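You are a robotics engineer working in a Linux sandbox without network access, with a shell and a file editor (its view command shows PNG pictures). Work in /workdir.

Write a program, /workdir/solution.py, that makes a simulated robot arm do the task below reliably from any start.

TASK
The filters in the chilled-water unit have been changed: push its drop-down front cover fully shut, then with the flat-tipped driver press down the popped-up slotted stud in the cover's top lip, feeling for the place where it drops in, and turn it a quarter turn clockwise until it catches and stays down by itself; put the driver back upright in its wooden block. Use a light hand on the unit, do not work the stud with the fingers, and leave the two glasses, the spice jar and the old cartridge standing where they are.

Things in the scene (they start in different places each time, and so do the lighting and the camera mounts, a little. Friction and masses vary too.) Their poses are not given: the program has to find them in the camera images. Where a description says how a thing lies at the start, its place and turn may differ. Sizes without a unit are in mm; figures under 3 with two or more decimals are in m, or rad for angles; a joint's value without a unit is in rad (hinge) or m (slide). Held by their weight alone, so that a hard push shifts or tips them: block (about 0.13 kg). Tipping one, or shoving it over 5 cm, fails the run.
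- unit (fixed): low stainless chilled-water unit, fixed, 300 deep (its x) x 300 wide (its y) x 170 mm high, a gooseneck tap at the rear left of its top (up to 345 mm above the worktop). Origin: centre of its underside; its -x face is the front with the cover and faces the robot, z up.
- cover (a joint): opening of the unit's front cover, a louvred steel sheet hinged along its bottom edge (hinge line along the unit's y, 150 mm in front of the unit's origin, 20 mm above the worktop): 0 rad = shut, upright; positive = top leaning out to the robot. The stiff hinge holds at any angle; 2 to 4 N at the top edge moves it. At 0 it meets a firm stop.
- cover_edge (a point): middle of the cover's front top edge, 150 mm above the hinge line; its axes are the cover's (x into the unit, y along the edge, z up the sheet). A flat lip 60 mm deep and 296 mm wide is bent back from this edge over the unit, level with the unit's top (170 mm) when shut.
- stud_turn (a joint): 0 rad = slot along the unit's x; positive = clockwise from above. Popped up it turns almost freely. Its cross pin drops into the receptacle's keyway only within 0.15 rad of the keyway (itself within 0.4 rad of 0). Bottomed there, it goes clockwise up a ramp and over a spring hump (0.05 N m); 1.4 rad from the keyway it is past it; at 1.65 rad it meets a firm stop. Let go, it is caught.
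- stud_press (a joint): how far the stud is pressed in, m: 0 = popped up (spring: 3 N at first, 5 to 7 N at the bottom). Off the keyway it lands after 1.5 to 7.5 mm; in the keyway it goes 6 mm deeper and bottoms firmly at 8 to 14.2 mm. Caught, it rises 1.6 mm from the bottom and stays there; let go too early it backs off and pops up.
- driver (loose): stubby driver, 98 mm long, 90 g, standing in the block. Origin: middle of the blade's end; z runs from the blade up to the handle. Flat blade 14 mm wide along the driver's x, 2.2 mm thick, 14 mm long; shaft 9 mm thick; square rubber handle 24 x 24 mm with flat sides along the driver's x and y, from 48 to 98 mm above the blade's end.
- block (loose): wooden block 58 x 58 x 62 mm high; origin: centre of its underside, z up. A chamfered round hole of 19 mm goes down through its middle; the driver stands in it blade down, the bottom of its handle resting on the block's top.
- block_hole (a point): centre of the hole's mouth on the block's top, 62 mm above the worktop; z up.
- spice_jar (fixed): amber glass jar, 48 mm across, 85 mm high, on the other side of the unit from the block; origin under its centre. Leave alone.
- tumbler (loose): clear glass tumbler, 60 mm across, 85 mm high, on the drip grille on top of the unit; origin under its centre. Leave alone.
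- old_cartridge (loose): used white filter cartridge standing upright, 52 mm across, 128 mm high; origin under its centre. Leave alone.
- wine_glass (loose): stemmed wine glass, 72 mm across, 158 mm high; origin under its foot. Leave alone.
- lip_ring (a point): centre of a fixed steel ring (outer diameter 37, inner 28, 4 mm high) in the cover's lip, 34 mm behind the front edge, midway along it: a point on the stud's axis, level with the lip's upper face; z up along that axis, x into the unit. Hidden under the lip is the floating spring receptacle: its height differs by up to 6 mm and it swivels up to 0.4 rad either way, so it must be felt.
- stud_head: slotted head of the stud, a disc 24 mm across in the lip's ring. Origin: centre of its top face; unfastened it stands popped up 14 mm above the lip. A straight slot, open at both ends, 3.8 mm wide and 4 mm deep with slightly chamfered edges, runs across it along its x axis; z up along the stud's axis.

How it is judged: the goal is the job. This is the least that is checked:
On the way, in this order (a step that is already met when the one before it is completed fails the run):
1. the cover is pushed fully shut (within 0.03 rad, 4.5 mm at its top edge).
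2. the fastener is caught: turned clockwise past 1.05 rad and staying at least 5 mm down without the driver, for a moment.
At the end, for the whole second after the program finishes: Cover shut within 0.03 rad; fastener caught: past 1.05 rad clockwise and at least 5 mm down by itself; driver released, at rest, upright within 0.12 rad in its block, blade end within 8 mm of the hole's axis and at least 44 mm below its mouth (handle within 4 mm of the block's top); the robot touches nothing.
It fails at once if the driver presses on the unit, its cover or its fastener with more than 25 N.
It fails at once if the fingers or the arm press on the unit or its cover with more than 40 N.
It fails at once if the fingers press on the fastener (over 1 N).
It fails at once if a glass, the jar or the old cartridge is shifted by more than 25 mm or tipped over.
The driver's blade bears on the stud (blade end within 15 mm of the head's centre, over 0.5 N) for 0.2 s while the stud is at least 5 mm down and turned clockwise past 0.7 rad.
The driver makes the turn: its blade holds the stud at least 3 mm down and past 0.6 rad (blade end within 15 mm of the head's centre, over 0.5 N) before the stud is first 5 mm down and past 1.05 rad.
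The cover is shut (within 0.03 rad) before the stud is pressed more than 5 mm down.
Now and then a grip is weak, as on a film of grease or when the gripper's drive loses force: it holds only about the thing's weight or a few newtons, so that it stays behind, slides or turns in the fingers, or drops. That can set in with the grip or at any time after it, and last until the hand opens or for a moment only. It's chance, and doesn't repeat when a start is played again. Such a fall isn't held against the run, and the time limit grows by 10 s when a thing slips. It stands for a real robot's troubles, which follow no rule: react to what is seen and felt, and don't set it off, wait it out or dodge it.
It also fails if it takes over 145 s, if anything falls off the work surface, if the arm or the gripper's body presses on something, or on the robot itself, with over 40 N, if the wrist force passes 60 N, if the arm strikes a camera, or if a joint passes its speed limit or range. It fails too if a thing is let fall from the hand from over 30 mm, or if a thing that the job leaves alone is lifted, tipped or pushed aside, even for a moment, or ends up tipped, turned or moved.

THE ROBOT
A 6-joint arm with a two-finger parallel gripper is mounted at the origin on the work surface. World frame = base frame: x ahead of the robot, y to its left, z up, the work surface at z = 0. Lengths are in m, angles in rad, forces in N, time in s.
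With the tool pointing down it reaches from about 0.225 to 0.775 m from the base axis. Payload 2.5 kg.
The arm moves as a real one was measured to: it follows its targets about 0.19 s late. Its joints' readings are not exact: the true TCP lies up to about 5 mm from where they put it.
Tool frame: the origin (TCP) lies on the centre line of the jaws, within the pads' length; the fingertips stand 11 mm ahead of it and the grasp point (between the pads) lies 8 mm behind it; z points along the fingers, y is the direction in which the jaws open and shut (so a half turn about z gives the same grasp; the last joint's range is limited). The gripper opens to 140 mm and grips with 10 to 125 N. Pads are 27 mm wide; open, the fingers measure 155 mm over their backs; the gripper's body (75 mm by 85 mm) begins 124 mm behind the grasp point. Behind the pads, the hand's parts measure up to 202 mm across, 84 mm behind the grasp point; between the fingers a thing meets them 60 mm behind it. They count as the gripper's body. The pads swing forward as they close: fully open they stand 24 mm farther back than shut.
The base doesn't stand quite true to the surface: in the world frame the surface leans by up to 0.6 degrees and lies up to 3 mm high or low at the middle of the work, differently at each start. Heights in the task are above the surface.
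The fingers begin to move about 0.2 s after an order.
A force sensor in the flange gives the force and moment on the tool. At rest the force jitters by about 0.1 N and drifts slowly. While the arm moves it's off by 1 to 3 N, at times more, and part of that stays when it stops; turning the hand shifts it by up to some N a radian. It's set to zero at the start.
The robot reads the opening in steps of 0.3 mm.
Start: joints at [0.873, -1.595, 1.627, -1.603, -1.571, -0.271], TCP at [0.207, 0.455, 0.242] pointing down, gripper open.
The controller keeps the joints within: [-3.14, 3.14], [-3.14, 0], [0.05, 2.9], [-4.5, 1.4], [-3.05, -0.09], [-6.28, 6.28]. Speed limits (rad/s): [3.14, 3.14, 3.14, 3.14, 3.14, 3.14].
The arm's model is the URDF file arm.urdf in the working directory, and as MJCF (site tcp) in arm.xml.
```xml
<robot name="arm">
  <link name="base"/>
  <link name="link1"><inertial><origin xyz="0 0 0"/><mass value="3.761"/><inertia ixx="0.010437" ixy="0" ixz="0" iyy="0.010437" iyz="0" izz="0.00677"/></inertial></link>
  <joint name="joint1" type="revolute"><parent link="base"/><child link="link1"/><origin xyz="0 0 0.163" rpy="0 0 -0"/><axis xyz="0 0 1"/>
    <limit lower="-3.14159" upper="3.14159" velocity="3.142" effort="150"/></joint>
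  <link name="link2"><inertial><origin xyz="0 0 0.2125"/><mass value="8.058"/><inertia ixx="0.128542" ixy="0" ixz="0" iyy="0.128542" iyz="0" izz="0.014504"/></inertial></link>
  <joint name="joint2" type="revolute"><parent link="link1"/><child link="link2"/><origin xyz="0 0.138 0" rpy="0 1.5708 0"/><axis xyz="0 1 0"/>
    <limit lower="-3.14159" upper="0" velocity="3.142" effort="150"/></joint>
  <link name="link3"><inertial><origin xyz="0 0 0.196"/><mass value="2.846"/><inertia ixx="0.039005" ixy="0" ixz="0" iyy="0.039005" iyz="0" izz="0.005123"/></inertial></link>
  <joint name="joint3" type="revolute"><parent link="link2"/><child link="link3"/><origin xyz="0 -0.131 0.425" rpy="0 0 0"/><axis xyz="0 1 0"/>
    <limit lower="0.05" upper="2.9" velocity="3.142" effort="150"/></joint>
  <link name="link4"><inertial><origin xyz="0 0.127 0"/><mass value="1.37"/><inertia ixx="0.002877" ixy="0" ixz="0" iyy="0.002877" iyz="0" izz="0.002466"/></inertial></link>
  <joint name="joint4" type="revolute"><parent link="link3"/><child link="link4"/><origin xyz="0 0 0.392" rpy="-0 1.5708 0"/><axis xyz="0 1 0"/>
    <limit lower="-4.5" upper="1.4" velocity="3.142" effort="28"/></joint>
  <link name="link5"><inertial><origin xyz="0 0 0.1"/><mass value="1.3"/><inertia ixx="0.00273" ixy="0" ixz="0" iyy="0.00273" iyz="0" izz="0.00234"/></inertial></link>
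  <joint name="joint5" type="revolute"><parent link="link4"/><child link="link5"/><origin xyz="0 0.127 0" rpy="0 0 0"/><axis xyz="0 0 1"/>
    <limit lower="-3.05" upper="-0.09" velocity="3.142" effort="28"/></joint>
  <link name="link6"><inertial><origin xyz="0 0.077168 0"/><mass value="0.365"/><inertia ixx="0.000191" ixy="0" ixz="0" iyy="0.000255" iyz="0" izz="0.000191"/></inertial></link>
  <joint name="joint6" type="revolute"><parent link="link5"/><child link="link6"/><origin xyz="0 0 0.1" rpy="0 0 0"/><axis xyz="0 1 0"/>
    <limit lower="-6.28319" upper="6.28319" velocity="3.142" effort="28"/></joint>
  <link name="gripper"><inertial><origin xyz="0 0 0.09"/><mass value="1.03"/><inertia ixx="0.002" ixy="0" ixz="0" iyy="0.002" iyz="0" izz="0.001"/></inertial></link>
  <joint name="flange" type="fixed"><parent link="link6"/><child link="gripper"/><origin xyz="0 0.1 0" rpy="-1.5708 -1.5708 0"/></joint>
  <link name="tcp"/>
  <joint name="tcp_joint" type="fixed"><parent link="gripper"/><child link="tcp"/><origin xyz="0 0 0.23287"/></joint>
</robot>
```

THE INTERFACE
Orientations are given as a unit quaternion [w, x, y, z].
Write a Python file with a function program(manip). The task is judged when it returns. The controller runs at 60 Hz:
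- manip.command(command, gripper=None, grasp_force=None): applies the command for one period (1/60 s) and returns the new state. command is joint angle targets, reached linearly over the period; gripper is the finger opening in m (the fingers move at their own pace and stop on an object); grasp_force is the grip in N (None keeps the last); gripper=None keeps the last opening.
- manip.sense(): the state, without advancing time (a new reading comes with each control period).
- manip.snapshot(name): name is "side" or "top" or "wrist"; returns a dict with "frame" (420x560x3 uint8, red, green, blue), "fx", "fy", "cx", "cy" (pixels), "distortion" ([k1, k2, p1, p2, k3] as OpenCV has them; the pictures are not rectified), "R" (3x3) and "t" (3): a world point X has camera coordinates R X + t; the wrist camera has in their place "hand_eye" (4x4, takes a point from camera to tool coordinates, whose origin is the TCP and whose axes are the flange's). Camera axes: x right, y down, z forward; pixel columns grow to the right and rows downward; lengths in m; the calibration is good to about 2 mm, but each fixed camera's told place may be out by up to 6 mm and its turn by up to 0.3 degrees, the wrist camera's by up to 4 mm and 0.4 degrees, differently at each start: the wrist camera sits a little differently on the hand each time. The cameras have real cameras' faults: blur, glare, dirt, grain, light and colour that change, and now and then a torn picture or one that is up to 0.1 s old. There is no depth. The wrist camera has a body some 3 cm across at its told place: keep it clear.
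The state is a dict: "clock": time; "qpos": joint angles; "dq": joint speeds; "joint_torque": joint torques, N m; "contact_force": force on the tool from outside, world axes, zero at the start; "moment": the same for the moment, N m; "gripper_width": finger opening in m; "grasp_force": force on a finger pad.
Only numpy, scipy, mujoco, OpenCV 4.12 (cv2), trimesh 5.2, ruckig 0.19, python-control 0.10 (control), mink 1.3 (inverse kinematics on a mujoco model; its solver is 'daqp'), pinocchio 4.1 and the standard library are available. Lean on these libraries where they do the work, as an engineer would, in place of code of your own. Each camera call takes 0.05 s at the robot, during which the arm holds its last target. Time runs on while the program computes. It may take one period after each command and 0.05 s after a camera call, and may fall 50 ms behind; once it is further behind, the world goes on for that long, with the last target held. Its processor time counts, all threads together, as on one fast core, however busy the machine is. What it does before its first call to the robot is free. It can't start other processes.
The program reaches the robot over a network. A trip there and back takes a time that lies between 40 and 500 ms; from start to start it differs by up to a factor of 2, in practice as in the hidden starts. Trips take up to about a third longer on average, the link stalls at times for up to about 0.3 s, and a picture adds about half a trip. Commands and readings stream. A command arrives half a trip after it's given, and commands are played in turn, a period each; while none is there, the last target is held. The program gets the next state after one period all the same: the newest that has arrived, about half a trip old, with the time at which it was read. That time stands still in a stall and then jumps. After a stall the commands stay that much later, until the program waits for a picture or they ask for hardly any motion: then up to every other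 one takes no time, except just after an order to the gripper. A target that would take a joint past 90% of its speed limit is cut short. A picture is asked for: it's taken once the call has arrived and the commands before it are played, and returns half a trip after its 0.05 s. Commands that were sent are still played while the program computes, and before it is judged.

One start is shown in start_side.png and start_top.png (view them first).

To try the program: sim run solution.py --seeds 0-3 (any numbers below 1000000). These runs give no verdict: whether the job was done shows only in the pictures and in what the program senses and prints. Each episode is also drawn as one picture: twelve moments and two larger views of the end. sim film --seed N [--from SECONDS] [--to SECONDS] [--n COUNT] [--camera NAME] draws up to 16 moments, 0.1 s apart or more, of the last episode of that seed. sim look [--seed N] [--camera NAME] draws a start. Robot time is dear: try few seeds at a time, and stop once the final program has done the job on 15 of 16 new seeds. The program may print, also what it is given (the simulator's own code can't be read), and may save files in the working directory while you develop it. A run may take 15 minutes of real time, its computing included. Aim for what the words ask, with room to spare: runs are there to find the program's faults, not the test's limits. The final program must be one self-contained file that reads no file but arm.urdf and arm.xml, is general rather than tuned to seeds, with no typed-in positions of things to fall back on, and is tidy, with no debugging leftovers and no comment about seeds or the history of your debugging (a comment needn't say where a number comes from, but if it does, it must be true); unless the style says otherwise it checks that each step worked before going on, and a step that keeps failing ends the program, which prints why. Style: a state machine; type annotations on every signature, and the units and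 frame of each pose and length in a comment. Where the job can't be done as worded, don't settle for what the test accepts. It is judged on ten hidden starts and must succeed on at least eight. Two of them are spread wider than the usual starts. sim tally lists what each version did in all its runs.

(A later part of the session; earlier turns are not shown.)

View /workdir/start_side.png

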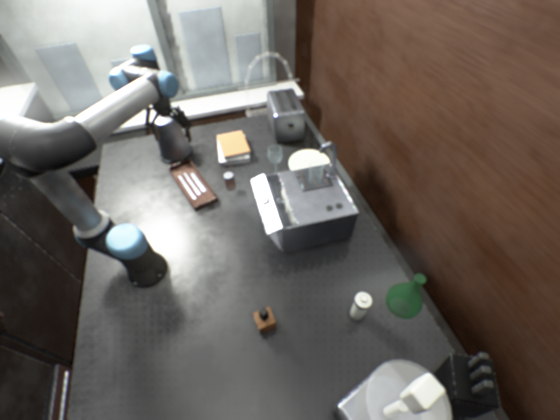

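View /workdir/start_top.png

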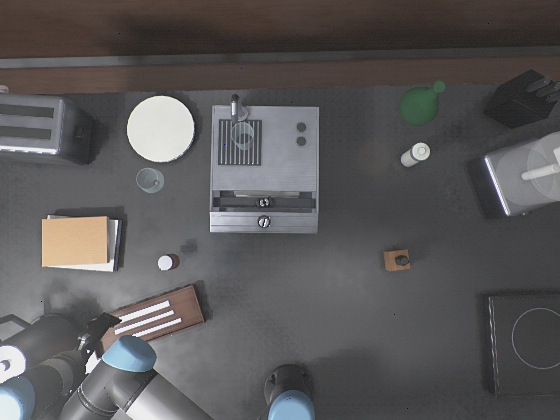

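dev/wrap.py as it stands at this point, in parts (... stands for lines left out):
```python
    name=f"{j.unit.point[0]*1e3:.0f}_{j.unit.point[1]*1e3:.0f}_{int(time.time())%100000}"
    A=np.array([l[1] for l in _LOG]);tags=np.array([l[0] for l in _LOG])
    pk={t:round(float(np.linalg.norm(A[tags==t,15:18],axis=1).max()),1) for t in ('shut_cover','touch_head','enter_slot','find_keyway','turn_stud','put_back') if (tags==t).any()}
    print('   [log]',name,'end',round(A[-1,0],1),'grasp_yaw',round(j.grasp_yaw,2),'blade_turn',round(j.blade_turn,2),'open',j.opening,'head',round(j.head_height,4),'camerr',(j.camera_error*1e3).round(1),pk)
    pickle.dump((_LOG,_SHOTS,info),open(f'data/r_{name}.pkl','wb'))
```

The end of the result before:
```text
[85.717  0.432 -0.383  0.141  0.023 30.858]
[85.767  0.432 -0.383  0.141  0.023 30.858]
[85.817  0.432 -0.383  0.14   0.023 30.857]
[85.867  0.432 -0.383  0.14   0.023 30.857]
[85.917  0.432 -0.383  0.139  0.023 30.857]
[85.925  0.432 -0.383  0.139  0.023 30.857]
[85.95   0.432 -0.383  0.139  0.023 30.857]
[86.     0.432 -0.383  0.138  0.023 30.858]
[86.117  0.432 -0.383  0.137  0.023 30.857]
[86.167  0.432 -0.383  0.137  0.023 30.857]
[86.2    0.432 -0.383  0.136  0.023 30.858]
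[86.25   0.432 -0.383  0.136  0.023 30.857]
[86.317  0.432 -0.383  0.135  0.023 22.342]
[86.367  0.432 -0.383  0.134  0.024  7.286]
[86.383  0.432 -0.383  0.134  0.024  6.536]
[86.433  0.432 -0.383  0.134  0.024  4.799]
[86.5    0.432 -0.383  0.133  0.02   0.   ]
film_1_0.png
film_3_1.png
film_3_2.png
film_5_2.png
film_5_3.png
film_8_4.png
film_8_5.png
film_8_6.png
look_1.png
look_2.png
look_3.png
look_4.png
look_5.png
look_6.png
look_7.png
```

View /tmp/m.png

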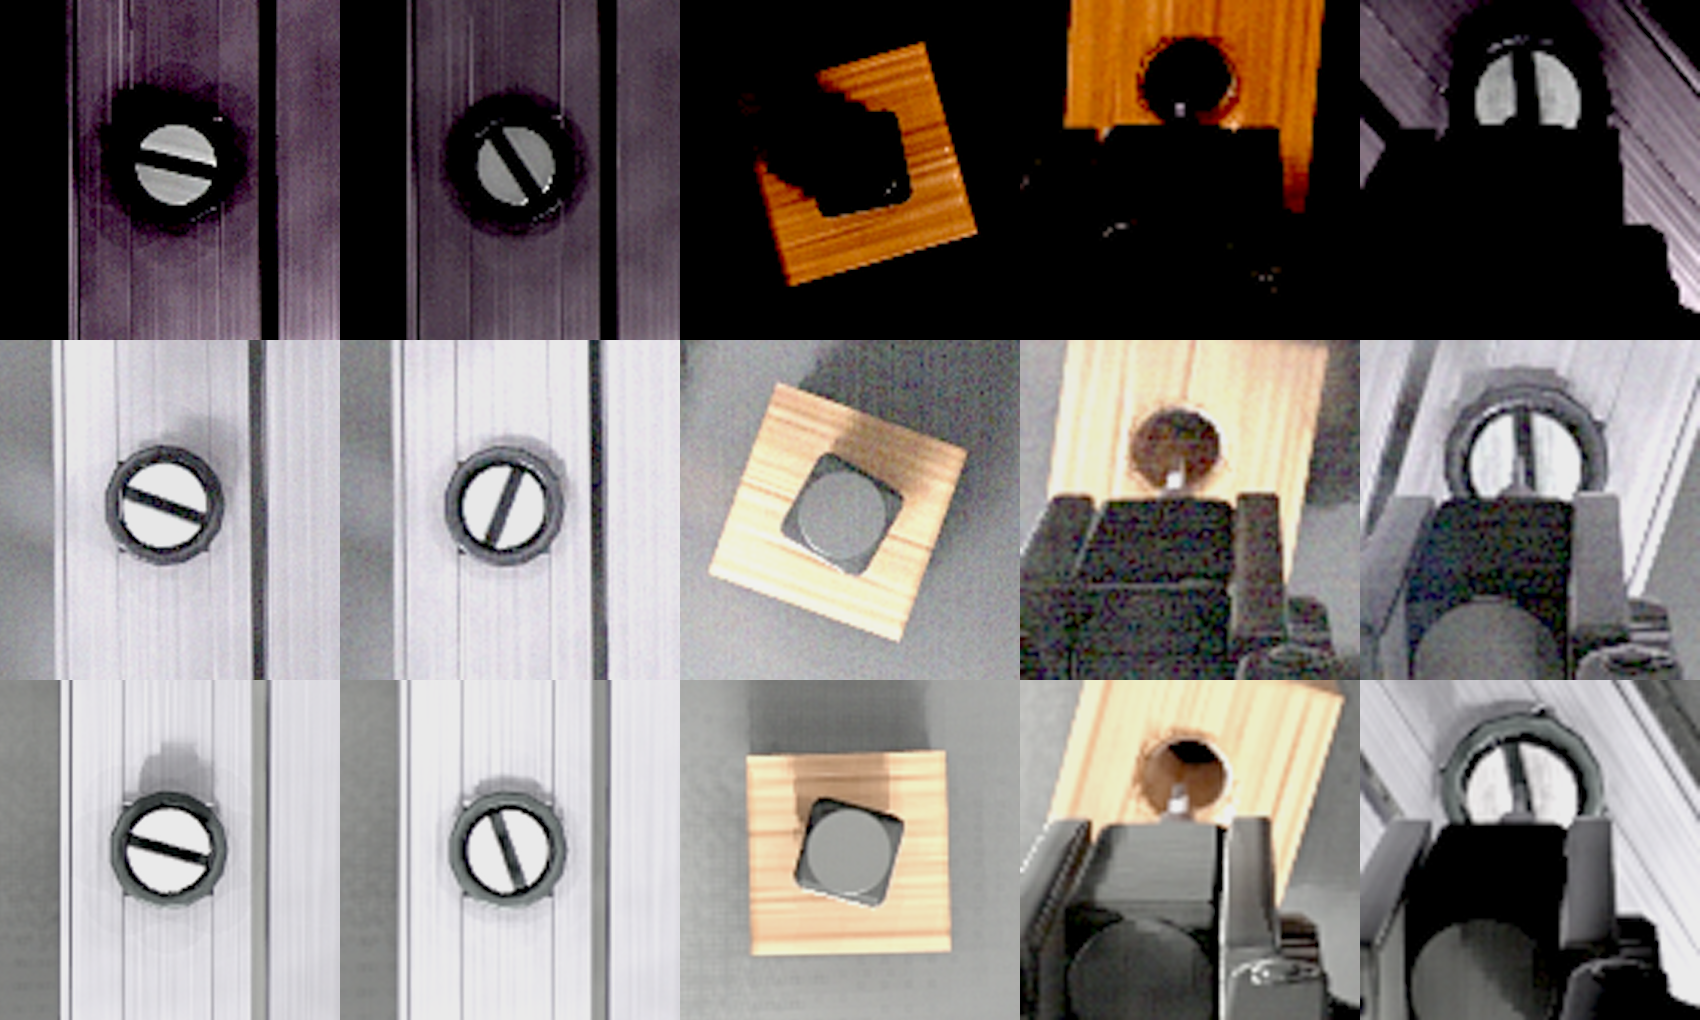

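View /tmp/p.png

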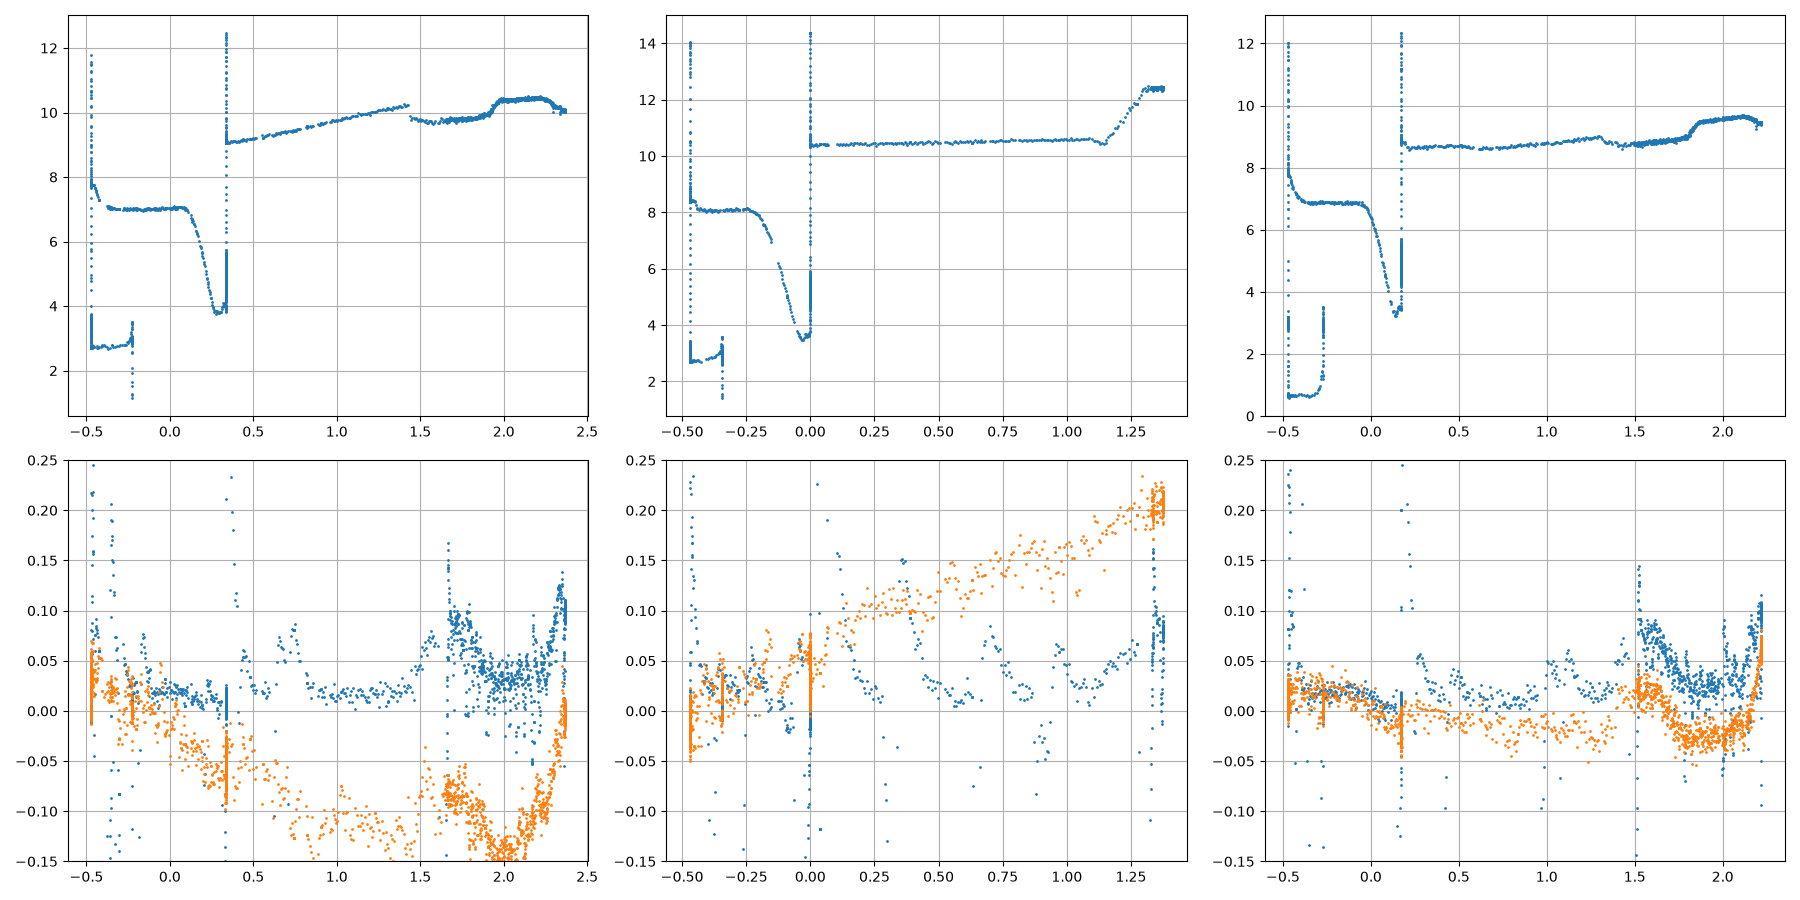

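```bash
cd /workdir; cat > dev/edit1.py <<'E'
s=open('solution.py').read()
def rep(a,b):
    global s
    assert s.count(a)==1,(a,s.count(a)); s=s.replace(a,b)
rep('GRIP_FORCE, LIGHT_GRIP_FORCE = 30.0, 10.0','GRIP_FORCE = 20.0')
rep('''MOST_SLIDE = 0.030                     # how far the driver can slide down and still be held
TRAVEL_HEIGHT = 0.292
''','''ON_HEAD = STUD_TOP + BLADE_REACH       # blade resting on the popped-up head
MOST_SLIDE = 0.028                     # how far the driver may slide down and still be held
TRAVEL_HEIGHT = ON_HEAD + MOST_SLIDE + 0.002
ARM_STIFFNESS = 13000.0                # N/m, vertical

# The blade's turn, in rad clockwise from the unit's x axis.
SWEEP_START, SWEEP_END = -0.47, 0.50   # every place of the keyway, with the blade's play in the slot
DROP_TO_KEYWAY = 0.20                  # the push falls off this far before the keyway's middle
KEYWAY_TO_END = 1.80                   # 1.65 to the stop, and the blade's play
''')
rep('deque(maxlen=10)','deque(maxlen=24)')
rep('''        """The torque (N m) that resists a clockwise turn, as far as both estimates show it."""
        return float(self.load(5)[:, 5].min())''','''        """The lasting torque (N m) that resists a clockwise turn; the median hides the wrist's jerks."""
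        return float(np.median([reading[0, 5] for reading in self.readings]) - self.zero[0, 5])''')
rep('self.zero = np.mean(self.readings, axis=0)','self.zero = self.zero + self.load(10)')
rep('[0.6 if self.holding else 1.0] * 3','[1.0] * 3')
rep('''    REGRIP = enum.auto()
    PUT_BACK = enum.auto()
''','''    PUT_BACK = enum.auto()
    INSPECT = enum.auto()
    REGRIP = enum.auto()
    READ_SLOT = enum.auto()
''')
rep('''    TURN_STUD = enum.auto()
''','''    BOTTOM_STUD = enum.auto()
    TURN_STUD = enum.auto()
''')
rep('''        self.slot_yaw = 0.0                  # rad, world
''','''        self.popped_view: tuple[float, Array] = (0.0, np.zeros(3))  # a tool yaw and where the head showed
        self.slot_turn = 0.0                 # rad, clockwise from the unit's x
''')
rep('''        self.blade_turn = 0.0                # rad, tool yaw less blade yaw
''','''        self.crosswise = 0.0                 # rad, tool yaw less blade yaw: 0 or a quarter turn
        self.slide = 0.0                     # m, how much lower the driver may hang than it was gripped
''')
rep('''        self.keyway_yaw = 0.0                # rad, world, tool yaw that turns the stud into mid-keyway
''','''        self.spring = 0.0                    # N, the stud's spring where it last landed
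        self.keyway = 0.0                    # rad, clockwise from the unit's x
        self.keyway_felt = False
''')
rep('''                raise Failure("the driver fell")
''','''                print("The driver has slipped out of the fingers.")
                self.arm.move_to_height(TRAVEL_HEIGHT)
                self.arm.step(opening=OPEN)
                state = State.LOCATE_DRIVER
''')
rep('''    def blade_over_stud(self, height: float, yaw: float) -> Array:
        """The pose at a TCP height (m, world) and tool yaw (rad) with the blade on the stud's axis."""
        return pose_at(self.stud - rot_z(yaw) @ self.blade_offset, height, yaw)
''','''    def on_stud(self, height: float, turn: float) -> Array:
        """The pose at a TCP height (m, world) with the blade on the stud's axis at a turn (rad)."""
        yaw = self.unit.yaw + self.crosswise - turn
        return pose_at(self.stud - rot_z(yaw) @ self.blade_offset, height, yaw)

    def turn_of(self, pose: Array) -> float:
        """The blade's turn (rad, clockwise from the unit's x) in a pose."""
        return self.unit.yaw + self.crosswise - pose[3]

    def turn_seen(self, slot: Sighting) -> float:
        """The slot's turn (rad, clockwise from the unit's x), within the half turn that the stud can make."""
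        return wrap(self.unit.yaw - slot.yaw - 0.75, np.pi) + 0.75
''')
rep('0.004, 0.0016, lambda','0.004, 0.0014, lambda')
rep('arm, height = self.arm, STUD_TOP + BLADE_REACH\n','arm, height = self.arm, ON_HEAD\n')
rep('''        self.slot_yaw = self.unit.yaw + wrap(max((s for _, s in seen), key=lambda s: s.score).yaw - self.unit.yaw, np.pi)
''','''        self.slot_turn = self.turn_seen(max((s for _, s in seen), key=lambda s: s.score))
        self.popped_view = (seen[0][0], seen[0][1].point)
''')
a=s.index('    def locate_driver'); b=s.index('def program')
s=s[:a]+'''    def locate_driver(self) -> State:
        """Find the block, and see that the driver stands in it."""
        top_error = self.stud - self.from_unit(HINGE_X + STUD_SETBACK, 0.0, STUD_TOP)[:3]
        for place in [self.hole] if self.hole.any() else [place + top_error for place in self.block_places]:
            seen = self.sight_block(place)
            if seen:
                print('   block', seen[0].score, 'handle', seen[1].score, seen[1].yaw)
            if seen and seen[1].score > 0.5:
                block, handle = seen
                self.hole = block.point
                self.handle = handle.point if handle.score > 0.85 else block.point
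                blade_yaw = self.grasp_yaw - self.crosswise
                self.grasp_yaw = blade_yaw + wrap(handle.yaw - blade_yaw, np.pi / 2)
                return State.INSPECT if self.caught else State.TAKE_DRIVER
        raise Failure("the driver is not to be seen in its block")

    def grip_is_firm(self) -> bool:
        return self.arm.state["grasp_force"] > 0.6 * GRIP_FORCE

    def close_fingers(self) -> bool:
        """Close on the handle; true if something is held with the force that was ordered."""
        arm = self.arm
        arm.step(opening=0.0, force=GRIP_FORCE)
        arm.wait(2.0, lambda: self.grip_is_firm() or arm.width < 0.005)
        arm.wait(0.3)
        return arm.width > 0.8 * HANDLE_WIDTH and self.grip_is_firm()

    def open_fingers(self, opening: float) -> None:
        """Let go and wait for the fingers to reach an opening (m)."""
        self.arm.holding = False
        self.arm.step(opening=opening)
        self.arm.wait(2.0, lambda: self.arm.width > opening - 0.003)

    def take_driver(self) -> State:
        """Grip the handle by two flats and lift the driver clear."""
        arm = self.arm
        arm.move(pose_at(self.handle, HANDLE_TOP + 0.03, self.grasp_yaw))
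        arm.move_to_height(GRASP_HEIGHT, 0.15)
        sense, last_skew = 1.0, np.inf
        for _ in range(6):
            firm = self.close_fingers()
            # Gripped by its corners the handle is wider, which tells how far (rad) it is askew.
            skew = np.arcsin(min((arm.width + 0.0006) / (HANDLE_WIDTH * np.sqrt(2)), 1.0)) - np.pi / 4
            print('   grip', firm, arm.width, skew)
            if firm and skew < 0.04:
                break
            self.open_fingers(0.042)
            if firm:
                sense, last_skew = (-sense if skew > last_skew else sense), skew
                self.grasp_yaw += sense * skew
                arm.move(pose_at(self.handle, GRASP_HEIGHT, self.grasp_yaw))
        else:
            raise Failure("no firm grip on the handle's flats")
        arm.holding = True
        self.crosswise, self.blade_offset, self.slide = 0.0, np.zeros(3), 0.0
        self.head_height = ON_HEAD + MOST_SLIDE
        arm.move_to_height(TRAVEL_HEIGHT)
        arm.check_hold()
        return State.TOUCH_HEAD

    def touch_down(self, lowest: float, lead: float) -> float | None:
        """Lower to the first touch, at most to a TCP height (m, world); the height there, unless the grip gave."""
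        arm = self.arm
        arm.tare()
        heights = deque([arm.pose[2]], maxlen=3)

        def touched() -> bool:
            heights.append(arm.pose[2])
            return arm.press > 1.2

        felt = arm.creep([0.0, 0.0, lowest - arm.target[2], 0.0], 2 * lead, lead, touched)
        return heights[0] if felt and self.grip_is_firm() else None

    def touch_head(self) -> State:
        """Touch the head with the blade aslant the slot, to learn how high its top is."""
        arm = self.arm
        arm.move(self.on_stud(self.head_height + 0.002, self.slot_turn - np.pi / 4), 0.5)
        height = self.touch_down(ON_HEAD - 0.016, 0.003)
        if height is None:
            return State.REGRIP
        self.head_height, self.slide = height, max(self.slide, height - ON_HEAD)
        return State.ENTER_SLOT

    def enter_slot(self) -> State:
        """Lower the blade into the slot; it is in when it touches a slot's depth below the head.

        The square handle does not show which way the blade lies, so both ways are tried, and then to
        either side; mostly along tool x, where the fingers do not centre the driver.
        """
        arm, clear, quarter = self.arm, self.head_height + 0.001, np.pi / 2
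        tries = [(0.0, 0.0, 0.0), (quarter, 0.0, 0.0), (quarter, 0.0015, 0.0), (quarter, -0.0015, 0.0),
                 (0.0, 0.0, 0.0012), (0.0, 0.0, -0.0012), (quarter, 0.003, 0.0), (quarter, -0.003, 0.0)]
        for crosswise, x, y in sorted(tries, key=lambda t: self.crosswise > 0 and t[0] == 0):
            self.crosswise, self.blade_offset = crosswise, np.array([x, y, 0.0])
            arm.move_to_height(clear, 0.03)
            arm.move(self.on_stud(clear, self.slot_turn))
            height = self.touch_down(self.head_height - SLOT_DEPTH - 0.004, 0.002)
            print('   try', crosswise, x, y, None if height is None else height - self.head_height)
            if height is None:
                return State.REGRIP
            if self.head_height - height > 0.7 * SLOT_DEPTH:
                self.floor_height = height
                arm.move_to_height(height - 0.0006, 0.02)
                return State.BOTTOM_STUD if self.keyway_felt or self.slot_turn > 0.65 else State.FIND_KEYWAY
        return State.READ_SLOT

    def press_home(self) -> float | None:
        """Press until the stud lands and keep a light push on it; its depth (m), or None if the grip gave."""
        arm = self.arm
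        arm.settle()
        pushes = deque([float(np.clip(arm.press, 3.0, 6.0))] * 30, maxlen=30)

        def landed() -> bool:
            pushes.append(arm.press)
            return arm.press > np.clip(np.median(pushes) + 2.0, 5.0, 8.5) or not self.grip_is_firm()

        felt = arm.creep([0.0, 0.0, self.floor_height - 0.018 - arm.target[2], 0.0], 0.0025, 0.0014, landed)
        if not (felt and self.grip_is_firm()):
            return None
        self.spring, height = float(np.median(pushes)), arm.pose[2]
        arm.move_to_height(height - (self.spring + 5.5) / ARM_STIFFNESS, 0.01)
        arm.wait(0.4)
        return self.floor_height - height

    def turn_pressed(self, turn: float, speed: float, until: Callable[[], bool]) -> bool:
        """Turn the blade clockwise to a turn (rad) at a speed (rad/s), giving way upward and sideways."""
        arm = self.arm

        def place(pose: Array) -> Array:
            self.stud[:2] += 6e-5 * DT * np.clip(arm.load()[0, :2], -6.0, 6.0)  # 0.06 mm/s a newton
            height = max(arm.target[2], arm.pose[2] - 11.0 / ARM_STIFFNESS)
            return self.on_stud(height, self.turn_of(pose))

        angle = max(turn - self.turn_of(arm.target), 0.01)
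        return arm.creep([0.0, 0.0, 0.0, -angle], speed, 0.75 * speed, until, place)

    def find_keyway(self) -> State:
        """Press the stud onto the receptacle and sweep it clockwise until the push falls off."""
        arm = self.arm
        arm.move(self.on_stud(arm.target[2], SWEEP_START), turn_speed=0.8)
        depth = self.press_home()
        print('   landed', depth, self.spring)
        if depth is None:
            return State.REGRIP
        self.keyway = SWEEP_START + 0.17
        if depth > 0.0086:  # deeper than any landing: the keyway is right here
            return State.TURN_STUD
        dropped = self.turn_pressed(SWEEP_END, 0.2, lambda: arm.press < self.spring + 1.8)
        print('   dropped', dropped, self.turn_of(arm.pose))
        if not dropped:
            return State.TURN_STUD if depth > 0.007 else State.READ_SLOT
        self.keyway = self.turn_of(arm.pose) + DROP_TO_KEYWAY
        self.slot_turn = self.keyway
        arm.move(self.on_stud(arm.target[2], self.keyway), turn_speed=0.4)
        bottom = self.press_home()
        print('   bottom', bottom, self.spring)
        if bottom is None or not 0.003 < bottom - depth < 0.010:  # it was the grip that gave, not the stud
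            return State.REGRIP
        self.keyway_felt = True
        return State.TURN_STUD

    def bottom_stud(self) -> State:
        """After a slip: press the stud home in the keyway, or where it has already begun to catch."""
        if self.slot_turn < 0.65:
            self.arm.move(self.on_stud(self.arm.target[2], self.keyway), turn_speed=0.8)
        return State.REGRIP if self.press_home() is None else State.TURN_STUD

    def turn_stud(self) -> State:
        """Turn the bottomed stud over its hump, up to its stop but not hard against it."""
        arm = self.arm

        def slipped() -> bool:
            return arm.press < self.spring - 0.5 or not self.grip_is_firm()

        self.turn_pressed(self.keyway + KEYWAY_TO_END, 0.4, lambda: slipped() or arm.twist > 0.14)
        print('   turned', self.turn_of(arm.pose) - self.keyway, arm.twist, arm.press)
        return State.REGRIP if slipped() else State.CHECK_CAUGHT

    def check_caught(self) -> State:
        """Draw the blade just out of the slot: a stud that is not caught comes up after it."""
        arm = self.arm
        bottom, turn = arm.pose[2], self.turn_of(arm.pose)
        arm.move(self.on_stud(bottom + 0.0005, turn - 0.08), 0.01)
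        arm.move_to_height(bottom + SLOT_DEPTH + 0.004, 0.015)
        arm.settle()
        arm.wait(0.3)
        print('   after', arm.press)
        self.caught = arm.press < 1.8 and turn > self.keyway + 1.55
        if not self.grip_is_firm():
            self.caught = False
            return State.REGRIP
        if not self.caught:
            self.keyway_felt = False
            return State.READ_SLOT
        return State.PUT_BACK

    def regrip(self) -> State:
        """Stand the driver on the stud, loosen the fingers round it and grip it afresh."""
        arm = self.arm
        if self.crosswise:  # it would topple out between the fingers' open sides: use the block
            return State.PUT_BACK
        arm.settle()
        if arm.press > 1.3 and arm.creep([0.0, 0.0, 0.02, 0.0], 0.006, 0.003, lambda: arm.press < 1.3):
            arm.move_to_height(arm.pose[2], 0.02)
            arm.settle()
        for _ in range(3):
            self.open_fingers(HANDLE_WIDTH + 0.008)
            arm.move_to_height(ON_HEAD - 0.005, 0.05)
            if self.close_fingers() or arm.width < 0.8 * HANDLE_WIDTH:
                break
        arm.holding = True
        arm.check_hold()
        self.head_height, self.slide = arm.target[2] + SLOT_DEPTH + 0.001, 0.016
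        return State.READ_SLOT

    def read_slot(self) -> State:
        """With the driver in hand, see how the slot lies now."""
        arm, height = self.arm, self.head_height + 0.016
        arm.move_to_height(height, 0.05)
        for turn in (0.0, np.pi / 2):
            yaw = self.unit.yaw - turn
            arm.move(pose_at(self.stud - rot_z(yaw) @ [0.025, 0.0, 0.0], height, yaw))
            slot = self.sight_stud(0.012)
            if slot:
                self.slot_turn = self.turn_seen(slot)
                print('   slot', self.slot_turn)
                arm.move(self.on_stud(height, self.slot_turn - np.pi / 4))
                return State.TOUCH_HEAD
        raise Failure("the slot cannot be made out in the wrist camera")

    def put_back(self) -> State:
        """Feel the blade into the hole and the handle onto the block, and let go."""
        arm = self.arm
        seat = GRASP_HEIGHT + self.slide  # m, world: the highest TCP at which the handle may meet the block
        above = seat + SHANK + 0.007
        arm.move_to_height(TRAVEL_HEIGHT)
        for sideways in (0.0, 0.005, -0.005, 0.010, -0.010):  # m, tool x: the way the driver can have swung
            point = self.hole + rot_z(self.grasp_yaw) @ [sideways, 0.0, 0.0]
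            arm.move(pose_at(point, arm.target[2], self.grasp_yaw), 0.5)
            arm.move_to_height(above, 0.4)
            arm.tare()
            if not arm.creep([0.0, 0.0, -0.013 - self.slide, 0.0], 0.008, 0.003, lambda: arm.press > 3.0):
                break
            arm.move_to_height(above, 0.05)
        else:
            raise Failure("the blade does not go into the block's hole")
        arm.move_to_height(seat + 0.003, 0.06)
        arm.settle()
        if arm.creep([0.0, 0.0, GRASP_HEIGHT - 0.016 - arm.target[2], 0.0], 0.004, 0.0014, lambda: arm.press > 1.5):
            arm.move_to_height(arm.pose[2], 0.02)
        print('   seated', arm.pose[2])
        self.open_fingers(OPEN)
        arm.move_to_height(0.165)
        return State.LOCATE_DRIVER if self.caught else State.INSPECT

    def inspect(self) -> State:
        """Look at the stud from where it was first seen: sunk in, it shows shifted toward the camera."""
        arm, (yaw, popped) = self.arm, self.popped_view
        arm.move_to_height(ON_HEAD)
        arm.move(pose_at(popped, ON_HEAD, yaw))
        slot = self.sight_stud(0.012)
        if slot is None:
            if self.caught:
                print("The stud was felt to catch, but cannot be made out for a last look.")
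                return State.DONE
            return State.INSPECT
        view = arm.look("wrist")
        sight_line = -view.R.T @ view.t - popped
        depth = (slot.point - popped)[:2] @ sight_line[:2] / (sight_line[:2] @ sight_line[:2]) * sight_line[2]
        self.slot_turn = self.turn_seen(slot)
        print(f"The stud is turned {self.slot_turn:.2f} rad and about {depth * 1000:.0f} mm down.")
        self.caught = self.caught and self.slot_turn > 1.05 and depth > 0.003
        return State.DONE if self.caught else State.LOCATE_DRIVER


'''+s[b:]
open('solution.py','w').write(s)
E
python dev/edit1.py; sed -i "s/'blade_turn',round(j.blade_turn,2)/'cross',round(j.crosswise,2)/" dev/wrap.py
cat > dev/go.sh <<'E'
cd /workdir; cat solution.py dev/wrap.py $2 > dev/run.py; sim run dev/run.py --seeds $1 | grep -v "drawn, picture\|printed:" | python -c "
import sys,re
t=sys.stdin.read()
t=re.sub(r'(\d\.\d{4})\d+',r'\1',t)
t=re.sub(r'\n +(\d+\.\d) s  ([A-Z_]+)',r' | \1 \2',t)
t=re.sub(r'peaks \(.*?\):','',t)
print(t)"
E
bash dev/go.sh 7-12; python dev/plot.py 4
```

View /tmp/p.png

```text
seed 7: ran (143.38 s, 1.5 s of it while the program computed)
   {'wrist_N': 18.4, 'joint_speed': 0.76} | 0.0 SURVEY | 0.5 SHUT_COVER | 16.0 LOCATE_STUD | 24.8 LOCATE_DRIVER
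       block 0.9760 handle 0.9358 -0.6317 | 29.9 TAKE_DRIVER
       grip True 0.0231 -0.0091 | 33.7 TOUCH_HEAD | 42.5 ENTER_SLOT
       try 0.0 0.0 0.0 -0.0039 | 47.2 FIND_KEYWAY
       landed 0.0143 6.2054 | 58.6 TURN_STUD
       turned -0.1309 0.1500 10.2771 | 59.3 CHECK_CAUGHT
       after 4.1848 | 62.0 READ_SLOT
       slot -0.4234 | 66.7 TOUCH_HEAD | 69.2 ENTER_SLOT
       try 0.0 0.0 0.0 -0.0040 | 73.7 FIND_KEYWAY
       landed 0.0143 6.3013 | 84.5 TURN_STUD
       turned -0.1381 0.1648 10.3562 | 85.2 CHECK_CAUGHT
       after 4.1961 | 87.7 READ_SLOT
       slot -0.4284 | 92.3 TOUCH_HEAD | 94.9 ENTER_SLOT
       try 0.0 0.0 0.0 -0.0039 | 99.4 FIND_KEYWAY
       landed 0.0143 6.2518 | 110.3 TURN_STUD
       turned 1.7766 0.0095 10.0285 | 116.0 CHECK_CAUGHT
       after 0.0114 | 118.3 PUT_BACK
       seated 0.0852 | 133.5 LOCATE_DRIVER
       block 0.9755 handle 0.9376 -0.6359 | 136.4 INSPECT
    The stud is turned 1.25 rad and about 10 mm down.
       [log] 690_68_21100 end 141.7 grasp_yaw -0.64 cross 0.0 open 0.5700 head 0.2593 camerr [-2.   0.8  0. ] {'shut_cover': 14.5, 'touch_head': 5.7, 'enter_slot': 4.2, 'find_keyway': 15.7, 'turn_stud': 16.0, 'put_back': 20.3}
seed 8: stopped at 145.01 s: out of time (145.01 s, 1.18 s of it while the program computed)
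   {'wrist_N': 15.94, 'joint_speed': 0.76} | 0.0 SURVEY | 0.5 SHUT_COVER | 16.1 LOCATE_STUD | 25.0 LOCATE_DRIVER
       block 0.9306 handle 0.9424 0.3371 | 30.3 TAKE_DRIVER
       grip True 0.0231 -0.0091 | 34.0 TOUCH_HEAD | 43.6 ENTER_SLOT
       try 0.0 0.0 0.0 -0.0039 | 48.3 FIND_KEYWAY
       landed 0.0040 5.1731
       dropped True -0.0803
       bottom 0.0117 5.6767 | 63.9 TURN_STUD
       turned 0.0270 0.2422 8.8181 | 64.5 CHECK_CAUGHT
       after 3.5510 | 67.1 READ_SLOT
       slot -0.0345 | 71.3 TOUCH_HEAD | 73.8 ENTER_SLOT
       try 0.0 0.0 0.0 -0.0040 | 78.6 FIND_KEYWAY
       landed 0.0039 3.6772
       dropped True -0.0703
       bottom 0.0117 5.6753 | 93.7 TURN_STUD
       turned 0.0482 0.1444 8.9946 | 94.4 CHECK_CAUGHT
       after 3.5687 | 96.9 READ_SLOT
       slot 0.0050 | 101.2 TOUCH_HEAD | 103.7 ENTER_SLOT
       try 0.0 0.0 0.0 -0.0039 | 108.3 FIND_KEYWAY
       landed 0.0039 3.6055
       dropped True -0.0654
       bottom 0.0117 5.5629 | 123.8 TURN_STUD
       turned 0.0303 0.1564 8.9694 | 124.5 CHECK_CAUGHT
       after 3.5621 | 127.0 READ_SLOT
       slot -0.0188 | 131.4 TOUCH_HEAD | 134.0 ENTER_SLOT
       try 0.0 0.0 0.0 -0.0039 | 138.7 FIND_KEYWAY
       landed 0.0039 3.7052
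seed 9: stopped at 145.01 s: out of time (145.01 s, 1.48 s of it while the program computed)
   {'wrist_N': 14.27, 'joint_speed': 0.86} | 0.0 SURVEY | 0.7 SHUT_COVER | 16.1 LOCATE_STUD | 26.0 LOCATE_DRIVER
       block 0.9407 handle 0.9419 -0.7459 | 31.6 TAKE_DRIVER
       grip True 0.0231 -0.0091 | 35.8 TOUCH_HEAD | 46.8 ENTER_SLOT
       try 0.0 0.0 0.0 -0.0040 | 52.1 FIND_KEYWAY
       landed 0.0091 5.0093 | 61.4 TURN_STUD
       turned -0.1499 0.1776 8.9904 | 62.2 CHECK_CAUGHT
       after 2.9547 | 65.0 READ_SLOT
       slot -0.4881 | 70.0 TOUCH_HEAD | 72.8 ENTER_SLOT
       try 0.0 0.0 0.0 -0.0039 | 78.0 FIND_KEYWAY
       landed 0.0091 4.9712 | 86.6 TURN_STUD
       turned -0.1057 0.1427 8.0214 | 87.5 CHECK_CAUGHT
       after 2.9226 | 90.2 READ_SLOT
       slot -0.4923 | 95.4 TOUCH_HEAD | 98.1 ENTER_SLOT
       try 0.0 0.0 0.0 -0.0039 | 103.3 FIND_KEYWAY
       landed 0.0091 4.9600 | 112.0 TURN_STUD
       turned -0.1181 0.1511 8.0154 | 112.9 CHECK_CAUGHT
       after 2.9215 | 115.6 READ_SLOT
       slot -0.4837 | 120.6 TOUCH_HEAD | 123.6 ENTER_SLOT
       try 0.0 0.0 0.0 -0.0039 | 128.8 FIND_KEYWAY
       landed 0.0091 5.6627 | 137.4 TURN_STUD
       turned -0.1274 0.1751 8.6521 | 138.3 CHECK_CAUGHT
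       after 2.9513 | 141.0 READ_SLOT
       slot -0.4827
seed 10: stopped at 145.01 s: out of time (145.01 s, 1.31 s of it while the program computed)
   {'wrist_N': 14.98, 'joint_speed': 0.76} | 0.0 SURVEY | 0.4 SHUT_COVER | 16.1 LOCATE_STUD | 24.6 LOCATE_DRIVER
       block 0.8689 handle 0.8943 -0.5707 | 29.7 TAKE_DRIVER
       grip True 0.0231 -0.0091 | 33.6 TOUCH_HEAD | 43.0 ENTER_SLOT
       try 0.0 0.0 0.0 -0.0040 | 47.5 FIND_KEYWAY
       landed 0.0102 5.3671 | 56.5 TURN_STUD
       turned -0.1477 0.1688 9.0248 | 57.1 CHECK_CAUGHT
       after 3.1869 | 59.6 READ_SLOT
       slot -0.4286 | 64.2 TOUCH_HEAD | 66.6 ENTER_SLOT
       try 0.0 0.0 0.0 -0.0039 | 71.1 FIND_KEYWAY
       landed 0.0102 5.2824 | 79.4 TURN_STUD
       turned -0.1328 0.1565 8.6806 | 80.1 CHECK_CAUGHT
       after 3.1886 | 82.5 READ_SLOT
       slot -0.4298 | 87.1 TOUCH_HEAD | 89.5 ENTER_SLOT
       try 0.0 0.0 0.0 -0.0040 | 94.1 FIND_KEYWAY
       landed 0.0102 5.3015 | 102.4 TURN_STUD
       turned -0.1176 0.1519 8.5589 | 103.1 CHECK_CAUGHT
       after 3.1868 | 105.6 READ_SLOT
       slot -0.4332 | 110.2 TOUCH_HEAD | 112.8 ENTER_SLOT
       try 0.0 0.0 0.0 -0.0039 | 117.5 FIND_KEYWAY
       landed 0.0102 5.3257 | 125.8 TURN_STUD
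       turned -0.1301 0.1603 8.7135 | 126.5 CHECK_CAUGHT
       after 3.2009 | 129.0 READ_SLOT
       slot -0.4302 | 133.8 TOUCH_HEAD | 136.2 ENTER_SLOT
       try 0.0 0.0 0.0 -0.0039 | 140.8 FIND_KEYWAY
seed 11: stopped at 155.01 s: out of time (155.01 s, 1.27 s of it while the program computed)
   {'wrist_N': 17.39, 'joint_speed': 0.76} | 0.0 SURVEY | 0.6 SHUT_COVER | 15.8 LOCATE_STUD | 25.4 LOCATE_DRIVER
       block 0.9053 handle 0.8675 0.6662 | 30.9 TAKE_DRIVER
       grip True 0.0231 -0.0091
    The driver has slipped out of the fingers. | 35.0 LOCATE_DRIVER
       block 0.8995 handle 0.8618 0.6509 | 38.2 TAKE_DRIVER
       grip True 0.0231 -0.0091 | 42.3 TOUCH_HEAD | 53.3 ENTER_SLOT
       try 0.0 0.0 0.0 -0.0041 | 58.5 FIND_KEYWAY
       landed 0.0062 4.3085
       dropped True 0.0514
       bottom 0.0139 6.1377 | 77.3 TURN_STUD
       turned 0.0363 0.1850 9.7533 | 78.2 CHECK_CAUGHT
       after 4.1103 | 80.9 READ_SLOT
       slot 0.1910 | 85.5 TOUCH_HEAD | 88.5 ENTER_SLOT
       try 0.0 0.0 0.0 -0.0039 | 93.6 FIND_KEYWAY
       landed 0.0062 5.2597
       dropped True 0.0562
       bottom 0.0139 6.1464 | 113.2 TURN_STUD
       turned 0.0453 0.1621 9.7661 | 114.0 CHECK_CAUGHT
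       after 4.1121 | 116.6 READ_SLOT
       slot 0.1887 | 121.3 TOUCH_HEAD | 124.1 ENTER_SLOT
       try 0.0 0.0 0.0 -0.0039 | 129.2 FIND_KEYWAY
       landed 0.0062 4.3870
       dropped True 0.0662
       bottom 0.0139 6.5522 | 149.1 TURN_STUD
       turned 0.0370 0.2034 10.0463 | 149.9 CHECK_CAUGHT
       after 4.1069 | 152.7 READ_SLOT
seed 12: stopped at 145.01 s: out of time (145.01 s, 1.1 s of it while the program computed)
   {'wrist_N': 14.15, 'joint_speed': 0.76} | 0.0 SURVEY | 0.5 SHUT_COVER | 14.7 LOCATE_STUD | 23.7 LOCATE_DRIVER
       block 0.8158 handle 0.7664 0.2972 | 28.9 TAKE_DRIVER
       grip True 0.0234 0.0035 | 32.8 TOUCH_HEAD | 43.0 ENTER_SLOT
       try 0.0 0.0 0.0 -0.0040 | 48.0 FIND_KEYWAY
       landed 0.0025 3.2821
       dropped True 0.1099
       bottom 0.0103 5.2879 | 62.7 TURN_STUD
       turned 0.0399 0.1652 8.9227 | 63.4 CHECK_CAUGHT
       after 3.2394 | 66.0 READ_SLOT
       slot 0.2006 | 70.3 TOUCH_HEAD | 73.1 ENTER_SLOT
       try 0.0 0.0 0.0 -0.0038 | 78.2 FIND_KEYWAY
       landed 0.0026 3.2956
       dropped True 0.1142
       bottom 0.0103 5.2183 | 93.5 TURN_STUD
       turned 0.0256 0.2310 8.8180 | 94.2 CHECK_CAUGHT
       after 3.2330 | 96.8 READ_SLOT
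       slot 0.1905 | 101.2 TOUCH_HEAD | 103.8 ENTER_SLOT
       try 0.0 0.0 0.0 -0.0040 | 108.6 FIND_KEYWAY
       landed 0.0025 3.3456
       dropped True 0.1179
       bottom 0.0102 5.2741 | 124.2 TURN_STUD
       turned 0.0179 0.1961 8.8322 | 124.9 CHECK_CAUGHT
       after 3.2275 | 127.7 READ_SLOT
       slot 0.1852 | 132.0 TOUCH_HEAD | 134.7 ENTER_SLOT
       try 0.0 0.0 0.0 -0.0039 | 139.2 FIND_KEYWAY
       landed 0.0026 3.2969
6 run
```

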